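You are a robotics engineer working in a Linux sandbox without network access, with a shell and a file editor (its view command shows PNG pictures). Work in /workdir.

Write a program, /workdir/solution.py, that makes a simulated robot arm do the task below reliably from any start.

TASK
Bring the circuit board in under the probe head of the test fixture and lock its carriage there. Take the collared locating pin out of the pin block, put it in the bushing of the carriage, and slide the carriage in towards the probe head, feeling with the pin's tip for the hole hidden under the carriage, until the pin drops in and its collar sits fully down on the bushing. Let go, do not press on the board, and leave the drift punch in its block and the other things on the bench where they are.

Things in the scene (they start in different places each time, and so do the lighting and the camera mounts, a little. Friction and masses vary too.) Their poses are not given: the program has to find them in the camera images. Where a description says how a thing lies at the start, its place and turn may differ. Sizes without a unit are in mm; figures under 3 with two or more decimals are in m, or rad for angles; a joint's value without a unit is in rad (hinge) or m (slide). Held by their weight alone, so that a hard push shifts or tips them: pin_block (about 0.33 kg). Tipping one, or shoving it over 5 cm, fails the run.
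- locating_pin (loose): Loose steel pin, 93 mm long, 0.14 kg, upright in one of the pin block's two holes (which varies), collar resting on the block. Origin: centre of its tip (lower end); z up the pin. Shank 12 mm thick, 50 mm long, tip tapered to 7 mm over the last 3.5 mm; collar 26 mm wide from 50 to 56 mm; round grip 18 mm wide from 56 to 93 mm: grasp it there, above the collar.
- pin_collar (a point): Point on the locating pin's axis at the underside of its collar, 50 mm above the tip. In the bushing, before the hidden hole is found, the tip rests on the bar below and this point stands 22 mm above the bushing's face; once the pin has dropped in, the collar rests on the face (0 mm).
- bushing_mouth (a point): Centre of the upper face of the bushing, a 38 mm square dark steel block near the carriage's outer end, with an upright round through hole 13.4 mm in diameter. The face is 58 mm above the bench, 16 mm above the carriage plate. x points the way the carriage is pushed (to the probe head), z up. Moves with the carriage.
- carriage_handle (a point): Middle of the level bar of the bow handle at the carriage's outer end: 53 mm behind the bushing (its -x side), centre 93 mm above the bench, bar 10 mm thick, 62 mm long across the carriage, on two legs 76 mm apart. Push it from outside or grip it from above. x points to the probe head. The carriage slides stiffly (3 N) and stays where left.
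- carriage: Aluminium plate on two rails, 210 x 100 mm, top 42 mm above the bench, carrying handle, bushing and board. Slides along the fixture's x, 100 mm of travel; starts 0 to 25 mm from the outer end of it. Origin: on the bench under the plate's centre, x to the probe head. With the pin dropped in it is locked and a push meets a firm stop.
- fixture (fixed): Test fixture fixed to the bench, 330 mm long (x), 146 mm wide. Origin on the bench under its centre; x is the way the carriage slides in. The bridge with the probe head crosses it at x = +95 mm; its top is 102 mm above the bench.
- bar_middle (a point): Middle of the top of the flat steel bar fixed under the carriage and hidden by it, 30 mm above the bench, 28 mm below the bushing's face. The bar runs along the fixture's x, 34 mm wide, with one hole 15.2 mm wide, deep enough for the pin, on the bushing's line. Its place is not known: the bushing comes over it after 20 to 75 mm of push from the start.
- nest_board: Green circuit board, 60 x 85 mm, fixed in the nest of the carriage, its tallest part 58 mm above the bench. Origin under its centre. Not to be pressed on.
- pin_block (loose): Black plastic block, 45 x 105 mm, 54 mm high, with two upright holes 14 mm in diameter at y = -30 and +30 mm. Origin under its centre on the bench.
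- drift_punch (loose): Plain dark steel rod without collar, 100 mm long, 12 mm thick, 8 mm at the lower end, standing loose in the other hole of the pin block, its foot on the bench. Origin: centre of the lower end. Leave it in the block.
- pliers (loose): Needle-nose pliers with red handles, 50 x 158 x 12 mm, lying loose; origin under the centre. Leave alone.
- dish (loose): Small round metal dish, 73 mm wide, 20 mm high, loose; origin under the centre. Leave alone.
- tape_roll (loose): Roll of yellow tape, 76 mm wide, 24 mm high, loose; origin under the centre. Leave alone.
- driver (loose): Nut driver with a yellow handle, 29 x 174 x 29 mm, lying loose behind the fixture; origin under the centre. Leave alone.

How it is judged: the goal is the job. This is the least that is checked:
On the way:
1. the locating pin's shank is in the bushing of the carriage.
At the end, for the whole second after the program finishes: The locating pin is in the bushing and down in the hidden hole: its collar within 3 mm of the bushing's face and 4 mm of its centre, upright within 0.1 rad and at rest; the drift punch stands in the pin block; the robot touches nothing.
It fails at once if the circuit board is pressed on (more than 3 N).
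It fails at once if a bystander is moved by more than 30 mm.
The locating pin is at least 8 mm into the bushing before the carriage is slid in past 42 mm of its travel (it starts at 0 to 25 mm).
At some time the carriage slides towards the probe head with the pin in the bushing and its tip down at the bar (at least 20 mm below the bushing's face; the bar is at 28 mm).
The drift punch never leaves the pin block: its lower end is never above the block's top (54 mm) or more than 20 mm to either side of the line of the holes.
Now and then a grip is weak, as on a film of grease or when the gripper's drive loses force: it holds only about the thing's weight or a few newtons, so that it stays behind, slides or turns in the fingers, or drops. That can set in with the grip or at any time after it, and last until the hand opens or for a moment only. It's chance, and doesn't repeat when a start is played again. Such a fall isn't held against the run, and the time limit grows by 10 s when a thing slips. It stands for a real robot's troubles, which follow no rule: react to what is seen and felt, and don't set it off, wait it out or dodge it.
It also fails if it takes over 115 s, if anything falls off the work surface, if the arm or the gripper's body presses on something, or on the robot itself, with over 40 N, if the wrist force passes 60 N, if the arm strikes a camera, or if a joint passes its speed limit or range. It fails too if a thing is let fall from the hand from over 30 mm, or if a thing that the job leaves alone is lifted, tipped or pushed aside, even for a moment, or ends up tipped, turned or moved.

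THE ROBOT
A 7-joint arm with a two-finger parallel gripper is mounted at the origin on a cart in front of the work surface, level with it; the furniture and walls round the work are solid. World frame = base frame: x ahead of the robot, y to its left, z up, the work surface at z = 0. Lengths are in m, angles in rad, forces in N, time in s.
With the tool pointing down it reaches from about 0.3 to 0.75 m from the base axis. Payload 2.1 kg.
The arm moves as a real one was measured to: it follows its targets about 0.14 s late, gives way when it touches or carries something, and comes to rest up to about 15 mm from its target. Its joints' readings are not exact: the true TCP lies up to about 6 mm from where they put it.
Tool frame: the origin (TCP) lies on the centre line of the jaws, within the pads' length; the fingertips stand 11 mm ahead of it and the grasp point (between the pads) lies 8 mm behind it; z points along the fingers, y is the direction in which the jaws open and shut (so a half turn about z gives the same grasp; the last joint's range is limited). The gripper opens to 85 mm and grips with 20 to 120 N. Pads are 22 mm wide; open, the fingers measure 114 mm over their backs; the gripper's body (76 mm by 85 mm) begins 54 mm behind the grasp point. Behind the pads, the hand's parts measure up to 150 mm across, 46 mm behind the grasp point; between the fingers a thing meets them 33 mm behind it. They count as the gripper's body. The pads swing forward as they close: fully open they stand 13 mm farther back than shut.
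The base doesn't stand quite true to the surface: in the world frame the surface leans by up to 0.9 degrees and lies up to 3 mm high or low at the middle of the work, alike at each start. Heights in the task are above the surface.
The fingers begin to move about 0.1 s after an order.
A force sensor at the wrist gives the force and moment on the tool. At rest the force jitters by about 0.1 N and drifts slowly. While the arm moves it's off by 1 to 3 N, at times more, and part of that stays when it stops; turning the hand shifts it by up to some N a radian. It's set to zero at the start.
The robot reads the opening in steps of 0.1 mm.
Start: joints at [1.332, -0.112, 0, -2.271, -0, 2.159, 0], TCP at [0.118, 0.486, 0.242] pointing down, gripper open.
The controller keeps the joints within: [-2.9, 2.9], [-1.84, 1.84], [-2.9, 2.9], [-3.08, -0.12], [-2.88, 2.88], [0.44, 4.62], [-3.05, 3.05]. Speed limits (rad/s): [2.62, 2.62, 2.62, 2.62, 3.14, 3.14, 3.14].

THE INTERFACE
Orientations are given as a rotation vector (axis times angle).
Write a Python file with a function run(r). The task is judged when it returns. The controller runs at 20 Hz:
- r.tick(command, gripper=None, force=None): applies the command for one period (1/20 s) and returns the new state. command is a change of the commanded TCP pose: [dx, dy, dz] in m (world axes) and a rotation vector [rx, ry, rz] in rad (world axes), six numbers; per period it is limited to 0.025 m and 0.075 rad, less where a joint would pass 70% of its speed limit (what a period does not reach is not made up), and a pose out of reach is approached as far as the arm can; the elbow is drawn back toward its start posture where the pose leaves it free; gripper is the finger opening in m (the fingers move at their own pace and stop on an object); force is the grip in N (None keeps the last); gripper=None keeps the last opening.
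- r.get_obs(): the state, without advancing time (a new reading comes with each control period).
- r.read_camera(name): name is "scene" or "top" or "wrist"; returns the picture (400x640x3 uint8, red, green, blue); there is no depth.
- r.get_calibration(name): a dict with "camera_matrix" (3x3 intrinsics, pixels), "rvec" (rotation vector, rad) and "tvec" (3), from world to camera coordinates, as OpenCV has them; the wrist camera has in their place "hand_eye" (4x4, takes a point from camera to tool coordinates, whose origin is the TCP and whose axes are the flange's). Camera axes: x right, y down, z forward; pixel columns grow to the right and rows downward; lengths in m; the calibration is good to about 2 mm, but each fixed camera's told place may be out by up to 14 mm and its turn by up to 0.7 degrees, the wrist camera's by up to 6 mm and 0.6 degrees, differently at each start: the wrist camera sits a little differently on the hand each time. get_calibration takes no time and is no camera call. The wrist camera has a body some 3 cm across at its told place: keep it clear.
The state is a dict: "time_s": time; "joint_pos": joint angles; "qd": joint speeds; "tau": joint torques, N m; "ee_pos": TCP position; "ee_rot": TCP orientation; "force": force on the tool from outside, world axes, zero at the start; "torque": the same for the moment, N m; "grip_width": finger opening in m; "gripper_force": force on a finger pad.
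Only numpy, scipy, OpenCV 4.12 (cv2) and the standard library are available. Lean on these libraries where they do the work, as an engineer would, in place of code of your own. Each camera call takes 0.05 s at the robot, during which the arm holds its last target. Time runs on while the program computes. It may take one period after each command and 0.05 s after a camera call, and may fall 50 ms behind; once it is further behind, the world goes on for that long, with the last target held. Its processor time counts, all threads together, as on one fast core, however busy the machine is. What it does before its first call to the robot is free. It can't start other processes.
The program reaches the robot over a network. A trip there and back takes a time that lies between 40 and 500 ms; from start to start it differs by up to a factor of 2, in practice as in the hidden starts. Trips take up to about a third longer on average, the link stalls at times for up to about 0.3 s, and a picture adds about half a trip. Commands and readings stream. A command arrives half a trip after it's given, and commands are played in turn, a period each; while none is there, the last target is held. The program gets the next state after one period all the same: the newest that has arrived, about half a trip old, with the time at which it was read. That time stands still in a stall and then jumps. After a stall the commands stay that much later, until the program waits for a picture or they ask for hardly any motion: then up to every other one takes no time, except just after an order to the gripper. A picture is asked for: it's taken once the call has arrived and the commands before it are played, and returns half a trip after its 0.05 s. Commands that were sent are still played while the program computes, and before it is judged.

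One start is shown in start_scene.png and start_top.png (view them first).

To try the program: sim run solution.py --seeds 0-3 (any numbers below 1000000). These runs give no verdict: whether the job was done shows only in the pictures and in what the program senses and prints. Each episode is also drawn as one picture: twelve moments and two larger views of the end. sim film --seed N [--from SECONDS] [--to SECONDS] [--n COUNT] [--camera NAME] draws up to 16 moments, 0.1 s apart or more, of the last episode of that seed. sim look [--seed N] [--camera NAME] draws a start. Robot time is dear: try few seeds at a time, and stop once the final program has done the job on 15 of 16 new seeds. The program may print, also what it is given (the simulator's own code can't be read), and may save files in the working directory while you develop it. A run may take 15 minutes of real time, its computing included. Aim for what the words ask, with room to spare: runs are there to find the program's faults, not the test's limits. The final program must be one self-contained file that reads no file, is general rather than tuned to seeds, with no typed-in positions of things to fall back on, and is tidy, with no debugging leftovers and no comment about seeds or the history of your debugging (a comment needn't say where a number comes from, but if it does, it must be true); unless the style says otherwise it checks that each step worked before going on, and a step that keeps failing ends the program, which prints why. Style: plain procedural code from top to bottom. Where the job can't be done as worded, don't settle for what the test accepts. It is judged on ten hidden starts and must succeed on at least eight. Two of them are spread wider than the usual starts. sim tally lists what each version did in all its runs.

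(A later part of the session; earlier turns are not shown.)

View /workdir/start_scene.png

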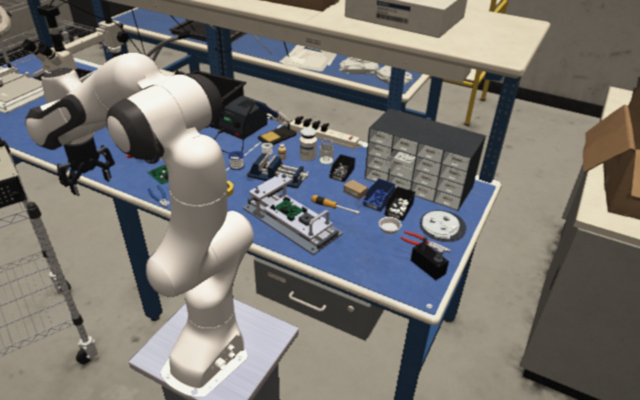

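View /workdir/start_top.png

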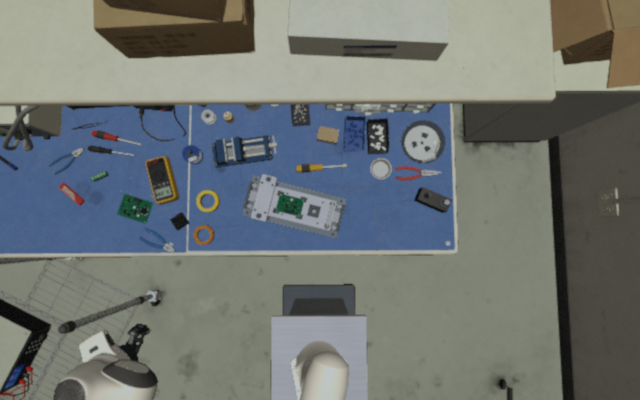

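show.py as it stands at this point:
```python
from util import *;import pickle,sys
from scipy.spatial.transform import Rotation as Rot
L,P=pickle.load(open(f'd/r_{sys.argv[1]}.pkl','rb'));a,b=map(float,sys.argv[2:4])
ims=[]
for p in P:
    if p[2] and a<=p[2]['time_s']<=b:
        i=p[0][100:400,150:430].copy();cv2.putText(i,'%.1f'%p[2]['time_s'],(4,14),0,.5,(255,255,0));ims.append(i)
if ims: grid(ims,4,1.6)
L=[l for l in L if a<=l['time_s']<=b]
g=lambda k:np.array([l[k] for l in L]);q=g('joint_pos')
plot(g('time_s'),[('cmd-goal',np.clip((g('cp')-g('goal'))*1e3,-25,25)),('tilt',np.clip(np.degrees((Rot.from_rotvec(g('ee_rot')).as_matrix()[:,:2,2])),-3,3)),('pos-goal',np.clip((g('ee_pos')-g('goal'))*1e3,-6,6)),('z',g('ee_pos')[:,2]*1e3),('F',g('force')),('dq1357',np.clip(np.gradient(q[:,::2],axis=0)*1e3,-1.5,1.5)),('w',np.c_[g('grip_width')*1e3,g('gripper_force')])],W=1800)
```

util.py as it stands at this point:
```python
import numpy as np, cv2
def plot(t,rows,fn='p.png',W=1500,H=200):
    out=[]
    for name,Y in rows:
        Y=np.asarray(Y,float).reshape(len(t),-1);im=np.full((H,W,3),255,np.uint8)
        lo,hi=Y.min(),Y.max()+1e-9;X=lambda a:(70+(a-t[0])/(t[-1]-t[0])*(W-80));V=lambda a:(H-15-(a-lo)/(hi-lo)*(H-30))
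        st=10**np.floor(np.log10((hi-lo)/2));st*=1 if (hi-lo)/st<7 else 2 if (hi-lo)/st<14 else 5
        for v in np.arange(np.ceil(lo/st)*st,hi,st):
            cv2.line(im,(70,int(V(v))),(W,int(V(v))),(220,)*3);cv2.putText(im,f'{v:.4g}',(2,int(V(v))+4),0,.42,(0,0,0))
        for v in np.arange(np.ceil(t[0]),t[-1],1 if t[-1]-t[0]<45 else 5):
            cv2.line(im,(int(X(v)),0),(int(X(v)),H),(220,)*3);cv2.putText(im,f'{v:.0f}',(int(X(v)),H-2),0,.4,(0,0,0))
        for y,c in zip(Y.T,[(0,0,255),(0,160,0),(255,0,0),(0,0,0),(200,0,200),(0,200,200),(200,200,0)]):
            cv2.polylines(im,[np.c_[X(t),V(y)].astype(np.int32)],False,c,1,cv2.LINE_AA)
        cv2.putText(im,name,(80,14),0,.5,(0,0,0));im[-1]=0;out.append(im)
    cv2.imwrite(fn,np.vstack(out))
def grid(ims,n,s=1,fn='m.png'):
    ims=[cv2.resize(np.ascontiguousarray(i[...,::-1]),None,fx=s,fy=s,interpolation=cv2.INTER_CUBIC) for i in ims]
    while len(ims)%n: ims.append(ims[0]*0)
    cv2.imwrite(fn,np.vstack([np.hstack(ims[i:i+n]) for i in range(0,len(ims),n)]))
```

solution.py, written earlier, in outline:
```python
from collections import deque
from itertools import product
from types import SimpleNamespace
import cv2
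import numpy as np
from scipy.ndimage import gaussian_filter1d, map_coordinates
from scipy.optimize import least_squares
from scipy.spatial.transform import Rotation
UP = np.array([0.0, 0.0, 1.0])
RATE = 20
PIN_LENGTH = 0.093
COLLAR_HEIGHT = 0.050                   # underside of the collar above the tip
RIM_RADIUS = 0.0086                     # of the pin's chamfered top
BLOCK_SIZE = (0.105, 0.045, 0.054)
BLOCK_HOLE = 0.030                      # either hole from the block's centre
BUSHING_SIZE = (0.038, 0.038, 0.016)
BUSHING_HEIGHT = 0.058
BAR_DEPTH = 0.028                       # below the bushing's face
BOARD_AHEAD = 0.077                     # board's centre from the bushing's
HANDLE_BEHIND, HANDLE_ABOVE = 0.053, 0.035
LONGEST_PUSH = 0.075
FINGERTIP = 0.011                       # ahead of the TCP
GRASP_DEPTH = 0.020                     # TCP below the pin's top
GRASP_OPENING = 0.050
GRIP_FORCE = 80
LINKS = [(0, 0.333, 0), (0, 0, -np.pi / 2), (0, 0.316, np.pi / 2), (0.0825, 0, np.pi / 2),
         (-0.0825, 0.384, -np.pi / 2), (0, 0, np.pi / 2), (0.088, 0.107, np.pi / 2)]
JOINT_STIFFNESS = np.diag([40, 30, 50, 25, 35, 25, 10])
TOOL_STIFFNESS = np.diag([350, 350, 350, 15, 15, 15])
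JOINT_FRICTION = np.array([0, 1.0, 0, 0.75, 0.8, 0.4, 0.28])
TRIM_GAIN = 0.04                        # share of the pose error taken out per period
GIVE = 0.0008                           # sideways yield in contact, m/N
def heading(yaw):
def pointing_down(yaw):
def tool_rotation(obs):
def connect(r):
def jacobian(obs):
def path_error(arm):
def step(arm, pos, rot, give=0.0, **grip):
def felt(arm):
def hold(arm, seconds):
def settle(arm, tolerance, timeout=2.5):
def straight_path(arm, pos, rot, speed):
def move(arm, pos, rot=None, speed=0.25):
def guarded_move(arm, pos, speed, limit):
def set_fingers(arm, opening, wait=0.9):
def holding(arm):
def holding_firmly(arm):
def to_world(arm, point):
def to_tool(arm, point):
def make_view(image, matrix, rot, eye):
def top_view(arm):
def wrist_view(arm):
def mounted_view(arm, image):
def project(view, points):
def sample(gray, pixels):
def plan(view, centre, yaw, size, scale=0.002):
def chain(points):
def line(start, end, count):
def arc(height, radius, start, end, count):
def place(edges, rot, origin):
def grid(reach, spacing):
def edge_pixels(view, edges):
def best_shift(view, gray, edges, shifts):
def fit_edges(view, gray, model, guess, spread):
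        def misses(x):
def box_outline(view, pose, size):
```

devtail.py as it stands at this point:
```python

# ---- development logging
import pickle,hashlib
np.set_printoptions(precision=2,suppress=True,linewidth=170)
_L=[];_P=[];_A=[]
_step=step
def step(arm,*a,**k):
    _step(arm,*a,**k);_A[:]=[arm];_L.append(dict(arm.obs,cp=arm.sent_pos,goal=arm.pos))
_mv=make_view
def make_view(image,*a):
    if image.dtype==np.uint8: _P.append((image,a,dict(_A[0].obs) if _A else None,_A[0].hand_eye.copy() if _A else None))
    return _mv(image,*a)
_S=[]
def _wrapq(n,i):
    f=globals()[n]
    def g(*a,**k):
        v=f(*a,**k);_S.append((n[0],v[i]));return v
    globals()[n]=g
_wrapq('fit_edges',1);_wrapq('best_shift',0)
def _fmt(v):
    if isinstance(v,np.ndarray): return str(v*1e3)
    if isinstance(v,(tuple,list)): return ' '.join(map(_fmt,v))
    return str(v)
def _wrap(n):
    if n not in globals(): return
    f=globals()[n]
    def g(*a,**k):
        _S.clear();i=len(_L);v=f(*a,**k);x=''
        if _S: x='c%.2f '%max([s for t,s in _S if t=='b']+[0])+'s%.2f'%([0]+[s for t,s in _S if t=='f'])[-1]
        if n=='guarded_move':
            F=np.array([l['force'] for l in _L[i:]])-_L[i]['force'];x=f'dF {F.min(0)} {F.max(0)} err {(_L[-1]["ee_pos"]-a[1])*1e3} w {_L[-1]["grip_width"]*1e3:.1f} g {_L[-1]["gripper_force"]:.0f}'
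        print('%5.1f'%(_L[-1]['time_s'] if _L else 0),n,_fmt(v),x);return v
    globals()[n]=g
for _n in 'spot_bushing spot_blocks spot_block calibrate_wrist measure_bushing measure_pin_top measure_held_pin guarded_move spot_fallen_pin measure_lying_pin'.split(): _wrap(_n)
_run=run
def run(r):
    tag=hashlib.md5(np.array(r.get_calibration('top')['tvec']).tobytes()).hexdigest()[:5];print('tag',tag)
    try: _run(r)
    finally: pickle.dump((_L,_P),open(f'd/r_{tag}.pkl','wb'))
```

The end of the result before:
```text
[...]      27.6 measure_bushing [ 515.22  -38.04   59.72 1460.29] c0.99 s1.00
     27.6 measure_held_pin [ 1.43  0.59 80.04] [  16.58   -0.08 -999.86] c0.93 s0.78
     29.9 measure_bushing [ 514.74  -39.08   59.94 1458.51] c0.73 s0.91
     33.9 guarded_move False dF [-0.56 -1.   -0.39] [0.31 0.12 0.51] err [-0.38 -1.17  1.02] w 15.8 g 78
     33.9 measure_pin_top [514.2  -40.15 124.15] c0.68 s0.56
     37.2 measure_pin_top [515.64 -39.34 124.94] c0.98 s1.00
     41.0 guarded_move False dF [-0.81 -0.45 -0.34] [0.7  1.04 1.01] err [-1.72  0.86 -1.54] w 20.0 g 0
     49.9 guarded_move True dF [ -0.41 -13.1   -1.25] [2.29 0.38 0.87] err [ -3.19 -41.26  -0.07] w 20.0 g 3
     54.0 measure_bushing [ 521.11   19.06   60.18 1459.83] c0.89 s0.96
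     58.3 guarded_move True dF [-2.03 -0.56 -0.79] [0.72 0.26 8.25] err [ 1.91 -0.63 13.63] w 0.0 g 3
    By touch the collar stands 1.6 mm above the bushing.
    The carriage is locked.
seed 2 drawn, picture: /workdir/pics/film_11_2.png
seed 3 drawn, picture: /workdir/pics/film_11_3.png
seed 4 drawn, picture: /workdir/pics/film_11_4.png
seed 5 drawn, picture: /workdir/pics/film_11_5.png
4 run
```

```bash
cd /workdir; python3 show.py a7a53 10 43; cp p.png p2.png; python3 show.py 3a607 10 62; python3 -c "
import cv2,numpy as np
cv2.imwrite('m2.png',np.vstack([cv2.imread(f'pics/film_11_{i}.png')[675:] for i in (2,3,4,5)]))"
```

View /workdir/p.png

View /workdir/p2.png

View /workdir/m2.png

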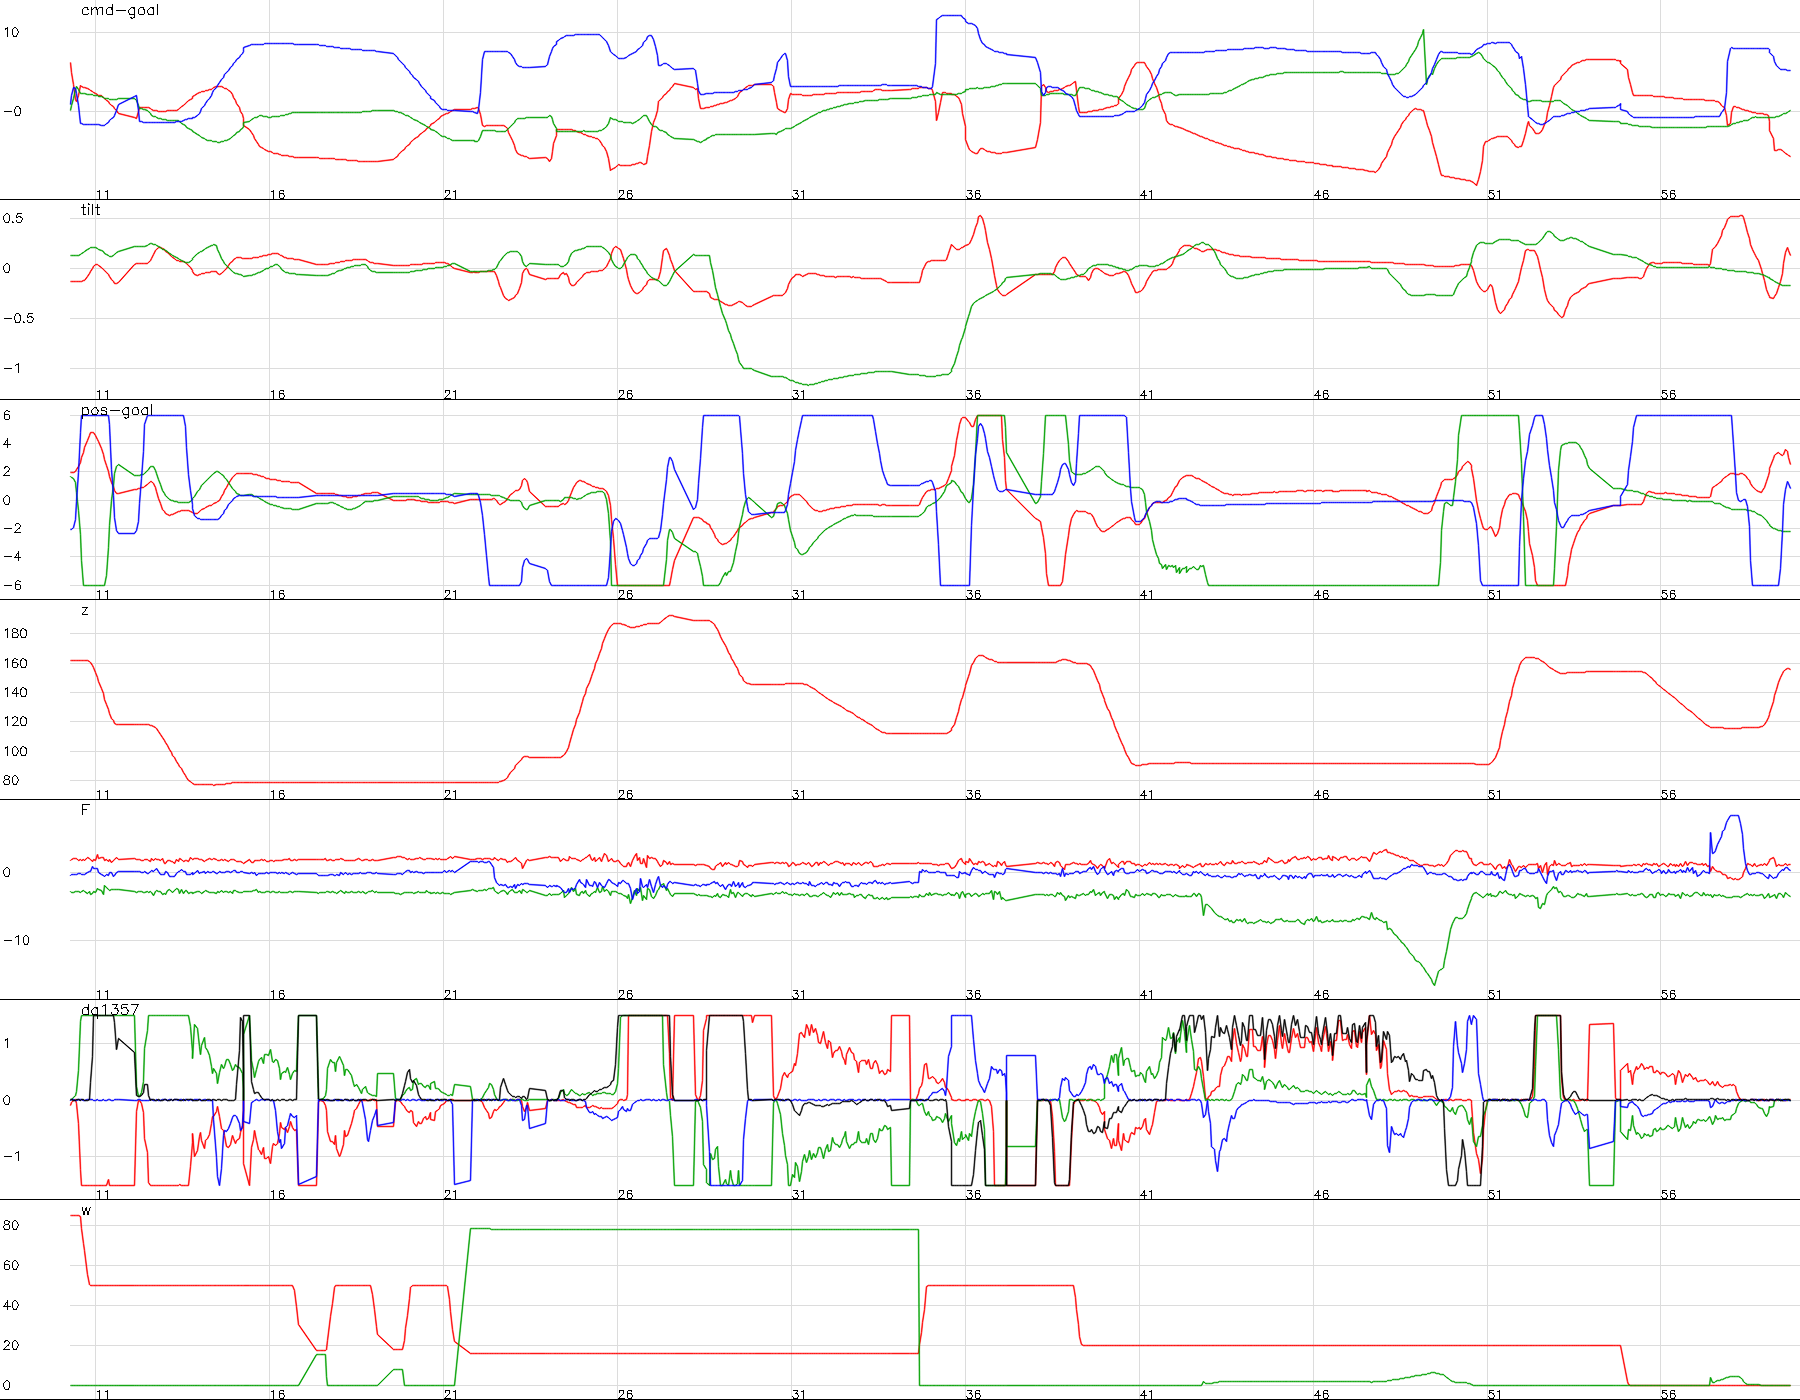

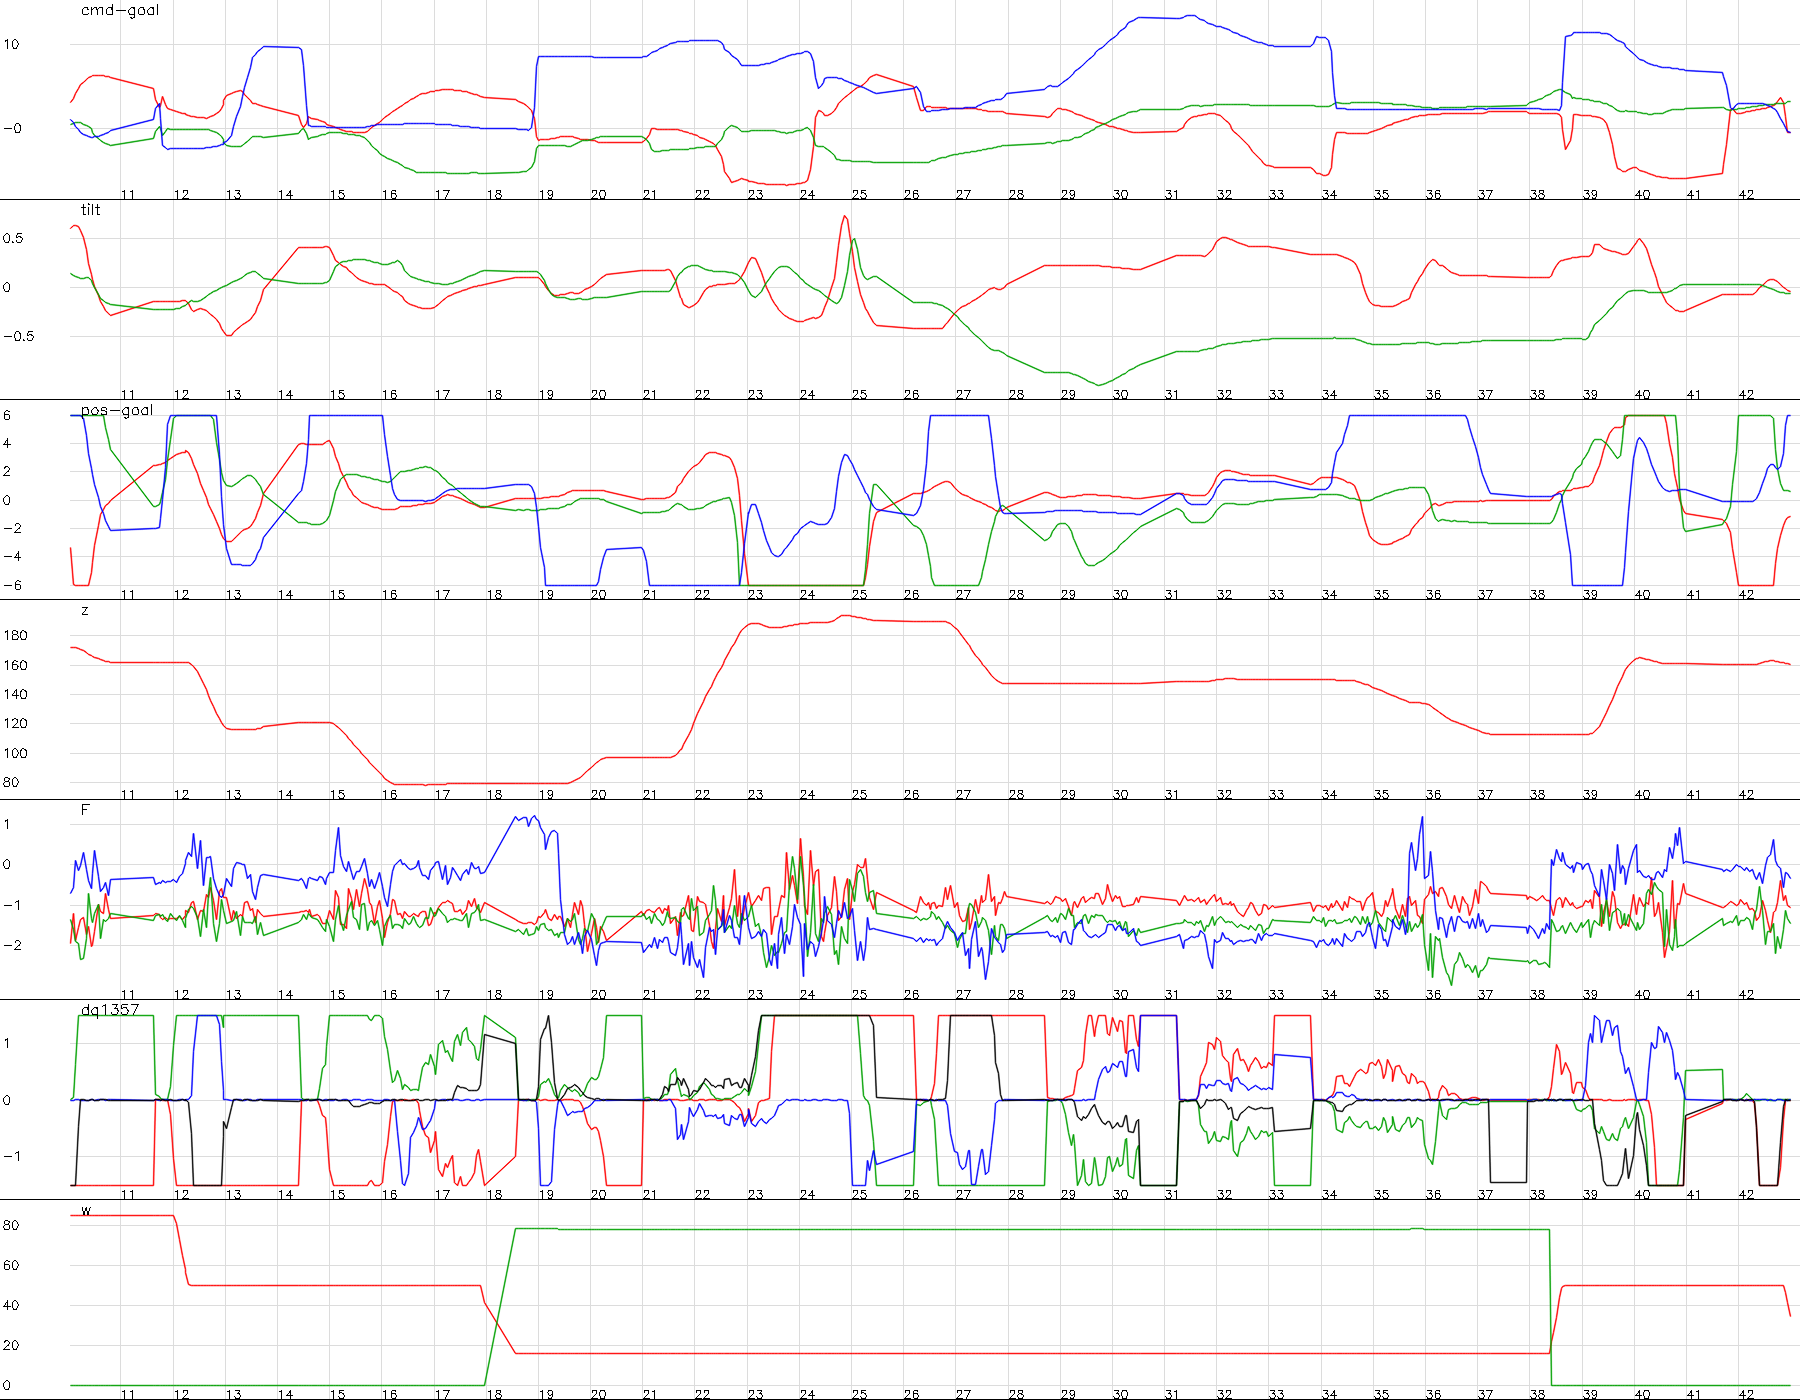

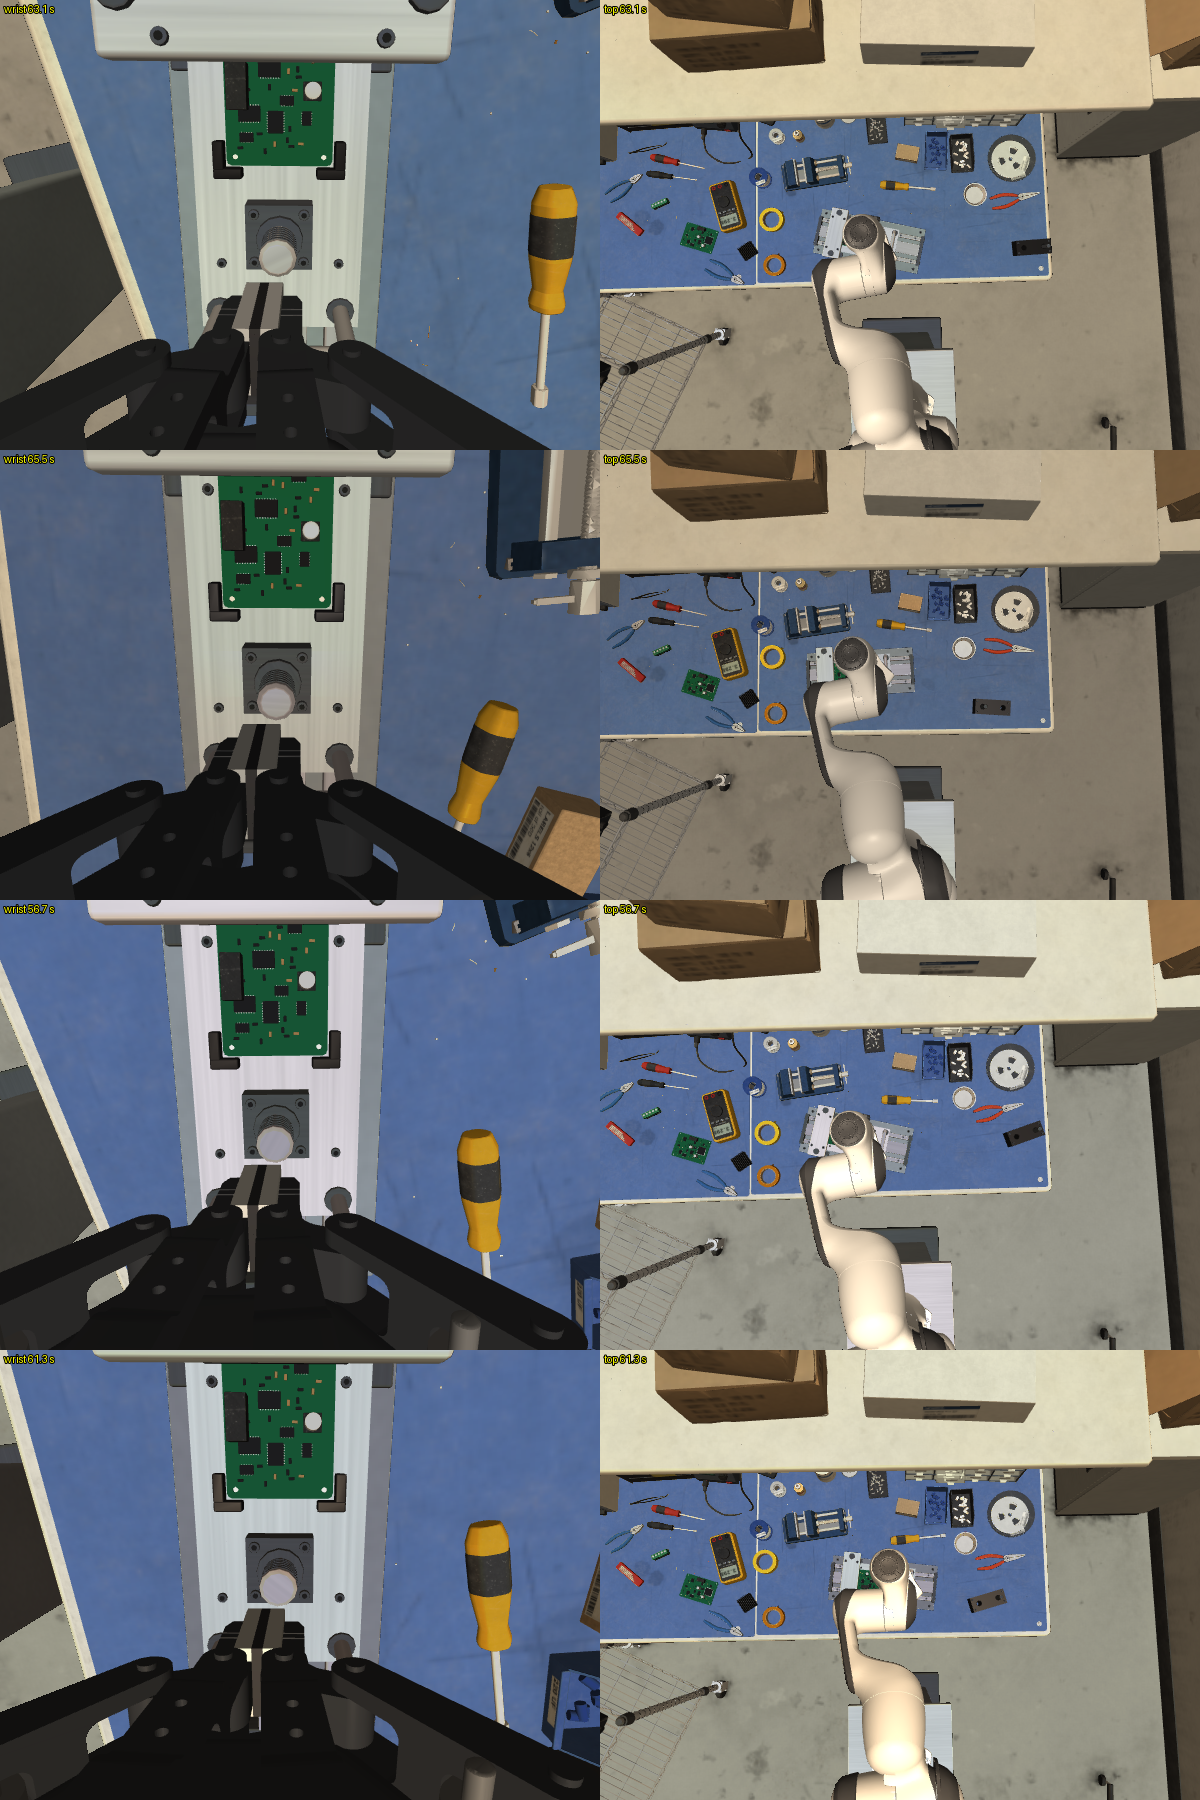

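```bash
cd /workdir; cat > t11.py <<'E'
from solution import *;from util import grid as mont;import pickle,solution
np.set_printoptions(precision=2,suppress=True,linewidth=170)
f0=solution.fit_edges;last=[]
def fe(v,g,m,*a):
    o=f0(v,g,m,*a);last[:]=[m(o[0]),o];return o
solution.fit_edges=fe
out=[]
for tag,b,top in [('a7e84',[.472,.0216,.06,1.349],[.4556,-.3728,.09685]),('a7a53',[.55,.039,.06,1.623],[.4328,-.3018,.09855]),('38efc',[.507,.049,.06,1.343],[.5203,-.3566,.09625]),('3a607',[.515,-.038,.06,1.458],[.4557,-.2401,.09827])]:
    L,P=pickle.load(open(f'd/r_{tag}.pkl','rb'));b=np.array(b)
    def V(p):
        arm=SimpleNamespace(obs=p[2],hand_eye=p[3],matrix=p[1][0]);return arm,mounted_view(arm,p[0])
    H=[p for p in P[1:] if p[2]['gripper_force']>60]
    arm,v=V(H[0]);g=to_tool(arm,measure_pin_top(v,np.array(top),(.005,.005,0)));print('gripped',g*1e3,last[1][0][3])
    arm,v=V(H[2]);tip,ax=measure_held_pin(arm,v,g);print(last[1][0]*1e3)
    uv,_=edge_pixels(v,last[0]);c=uv[50].astype(int)+[-35,-20]
    im=cv2.resize(H[2][0][c[1]:c[1]+150,c[0]-15:c[0]+65],None,fx=6,fy=6,interpolation=cv2.INTER_CUBIC)
    for p in uv: cv2.circle(im,tuple(((p-c+[15.5,.5])*6).astype(int)),1,(255,0,0),-1)
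    out.append(im)
    for p in H[3:]:
        arm,v=V(p);print('  tip-bush in tool',(tip-to_tool(arm,refined_bushing(v,b)[:3]))*1e3)
    out.append(cv2.resize(H[-1][0][c[1]:c[1]+150,c[0]-15:c[0]+65],None,fx=6,fy=6,interpolation=cv2.INTER_CUBIC))
mont(out,4)
E
python3 t11.py
```

View /workdir/m.png

```text
gripped [ -0.8   -0.14 -19.44] 0.008627967330715044
[  1.98   0.61 -14.57   0.23  -9.96   8.92]
  tip-bush in tool [-1.59 -0.52 -7.36]
  tip-bush in tool [-0.52 -1.69 -7.59]
  tip-bush in tool [-0.42 -1.12 -7.19]
  tip-bush in tool [ 0.96  0.25 28.62]
gripped [ -0.75  -0.22 -18.92] 0.008460576049488647
[  3.28   0.64 -11.87  -2.52  -9.29   9.06]
  tip-bush in tool [ 2.26 -0.16 -6.22]
  tip-bush in tool [ 1.86 -0.48 -6.62]
  tip-bush in tool [-0.3  -2.09 -8.6 ]
  tip-bush in tool [ 1.25  0.48 28.66]
gripped [ -0.58   0.02 -20.37] 0.008711553674068976
[  1.58   0.55 -16.2   -1.3  -12.61   9.04]
  tip-bush in tool [-1.31  0.18 -7.14]
  tip-bush in tool [ 0.79  0.28 28.1 ]
gripped [ -0.57  -0.07 -19.54] 0.008614234900193916
[  2.74   0.59 -12.99  -0.06 -16.39   9.15]
  tip-bush in tool [ 0.56  0.64 -5.9 ]
  tip-bush in tool [ 0.99  0.13 27.98]
```

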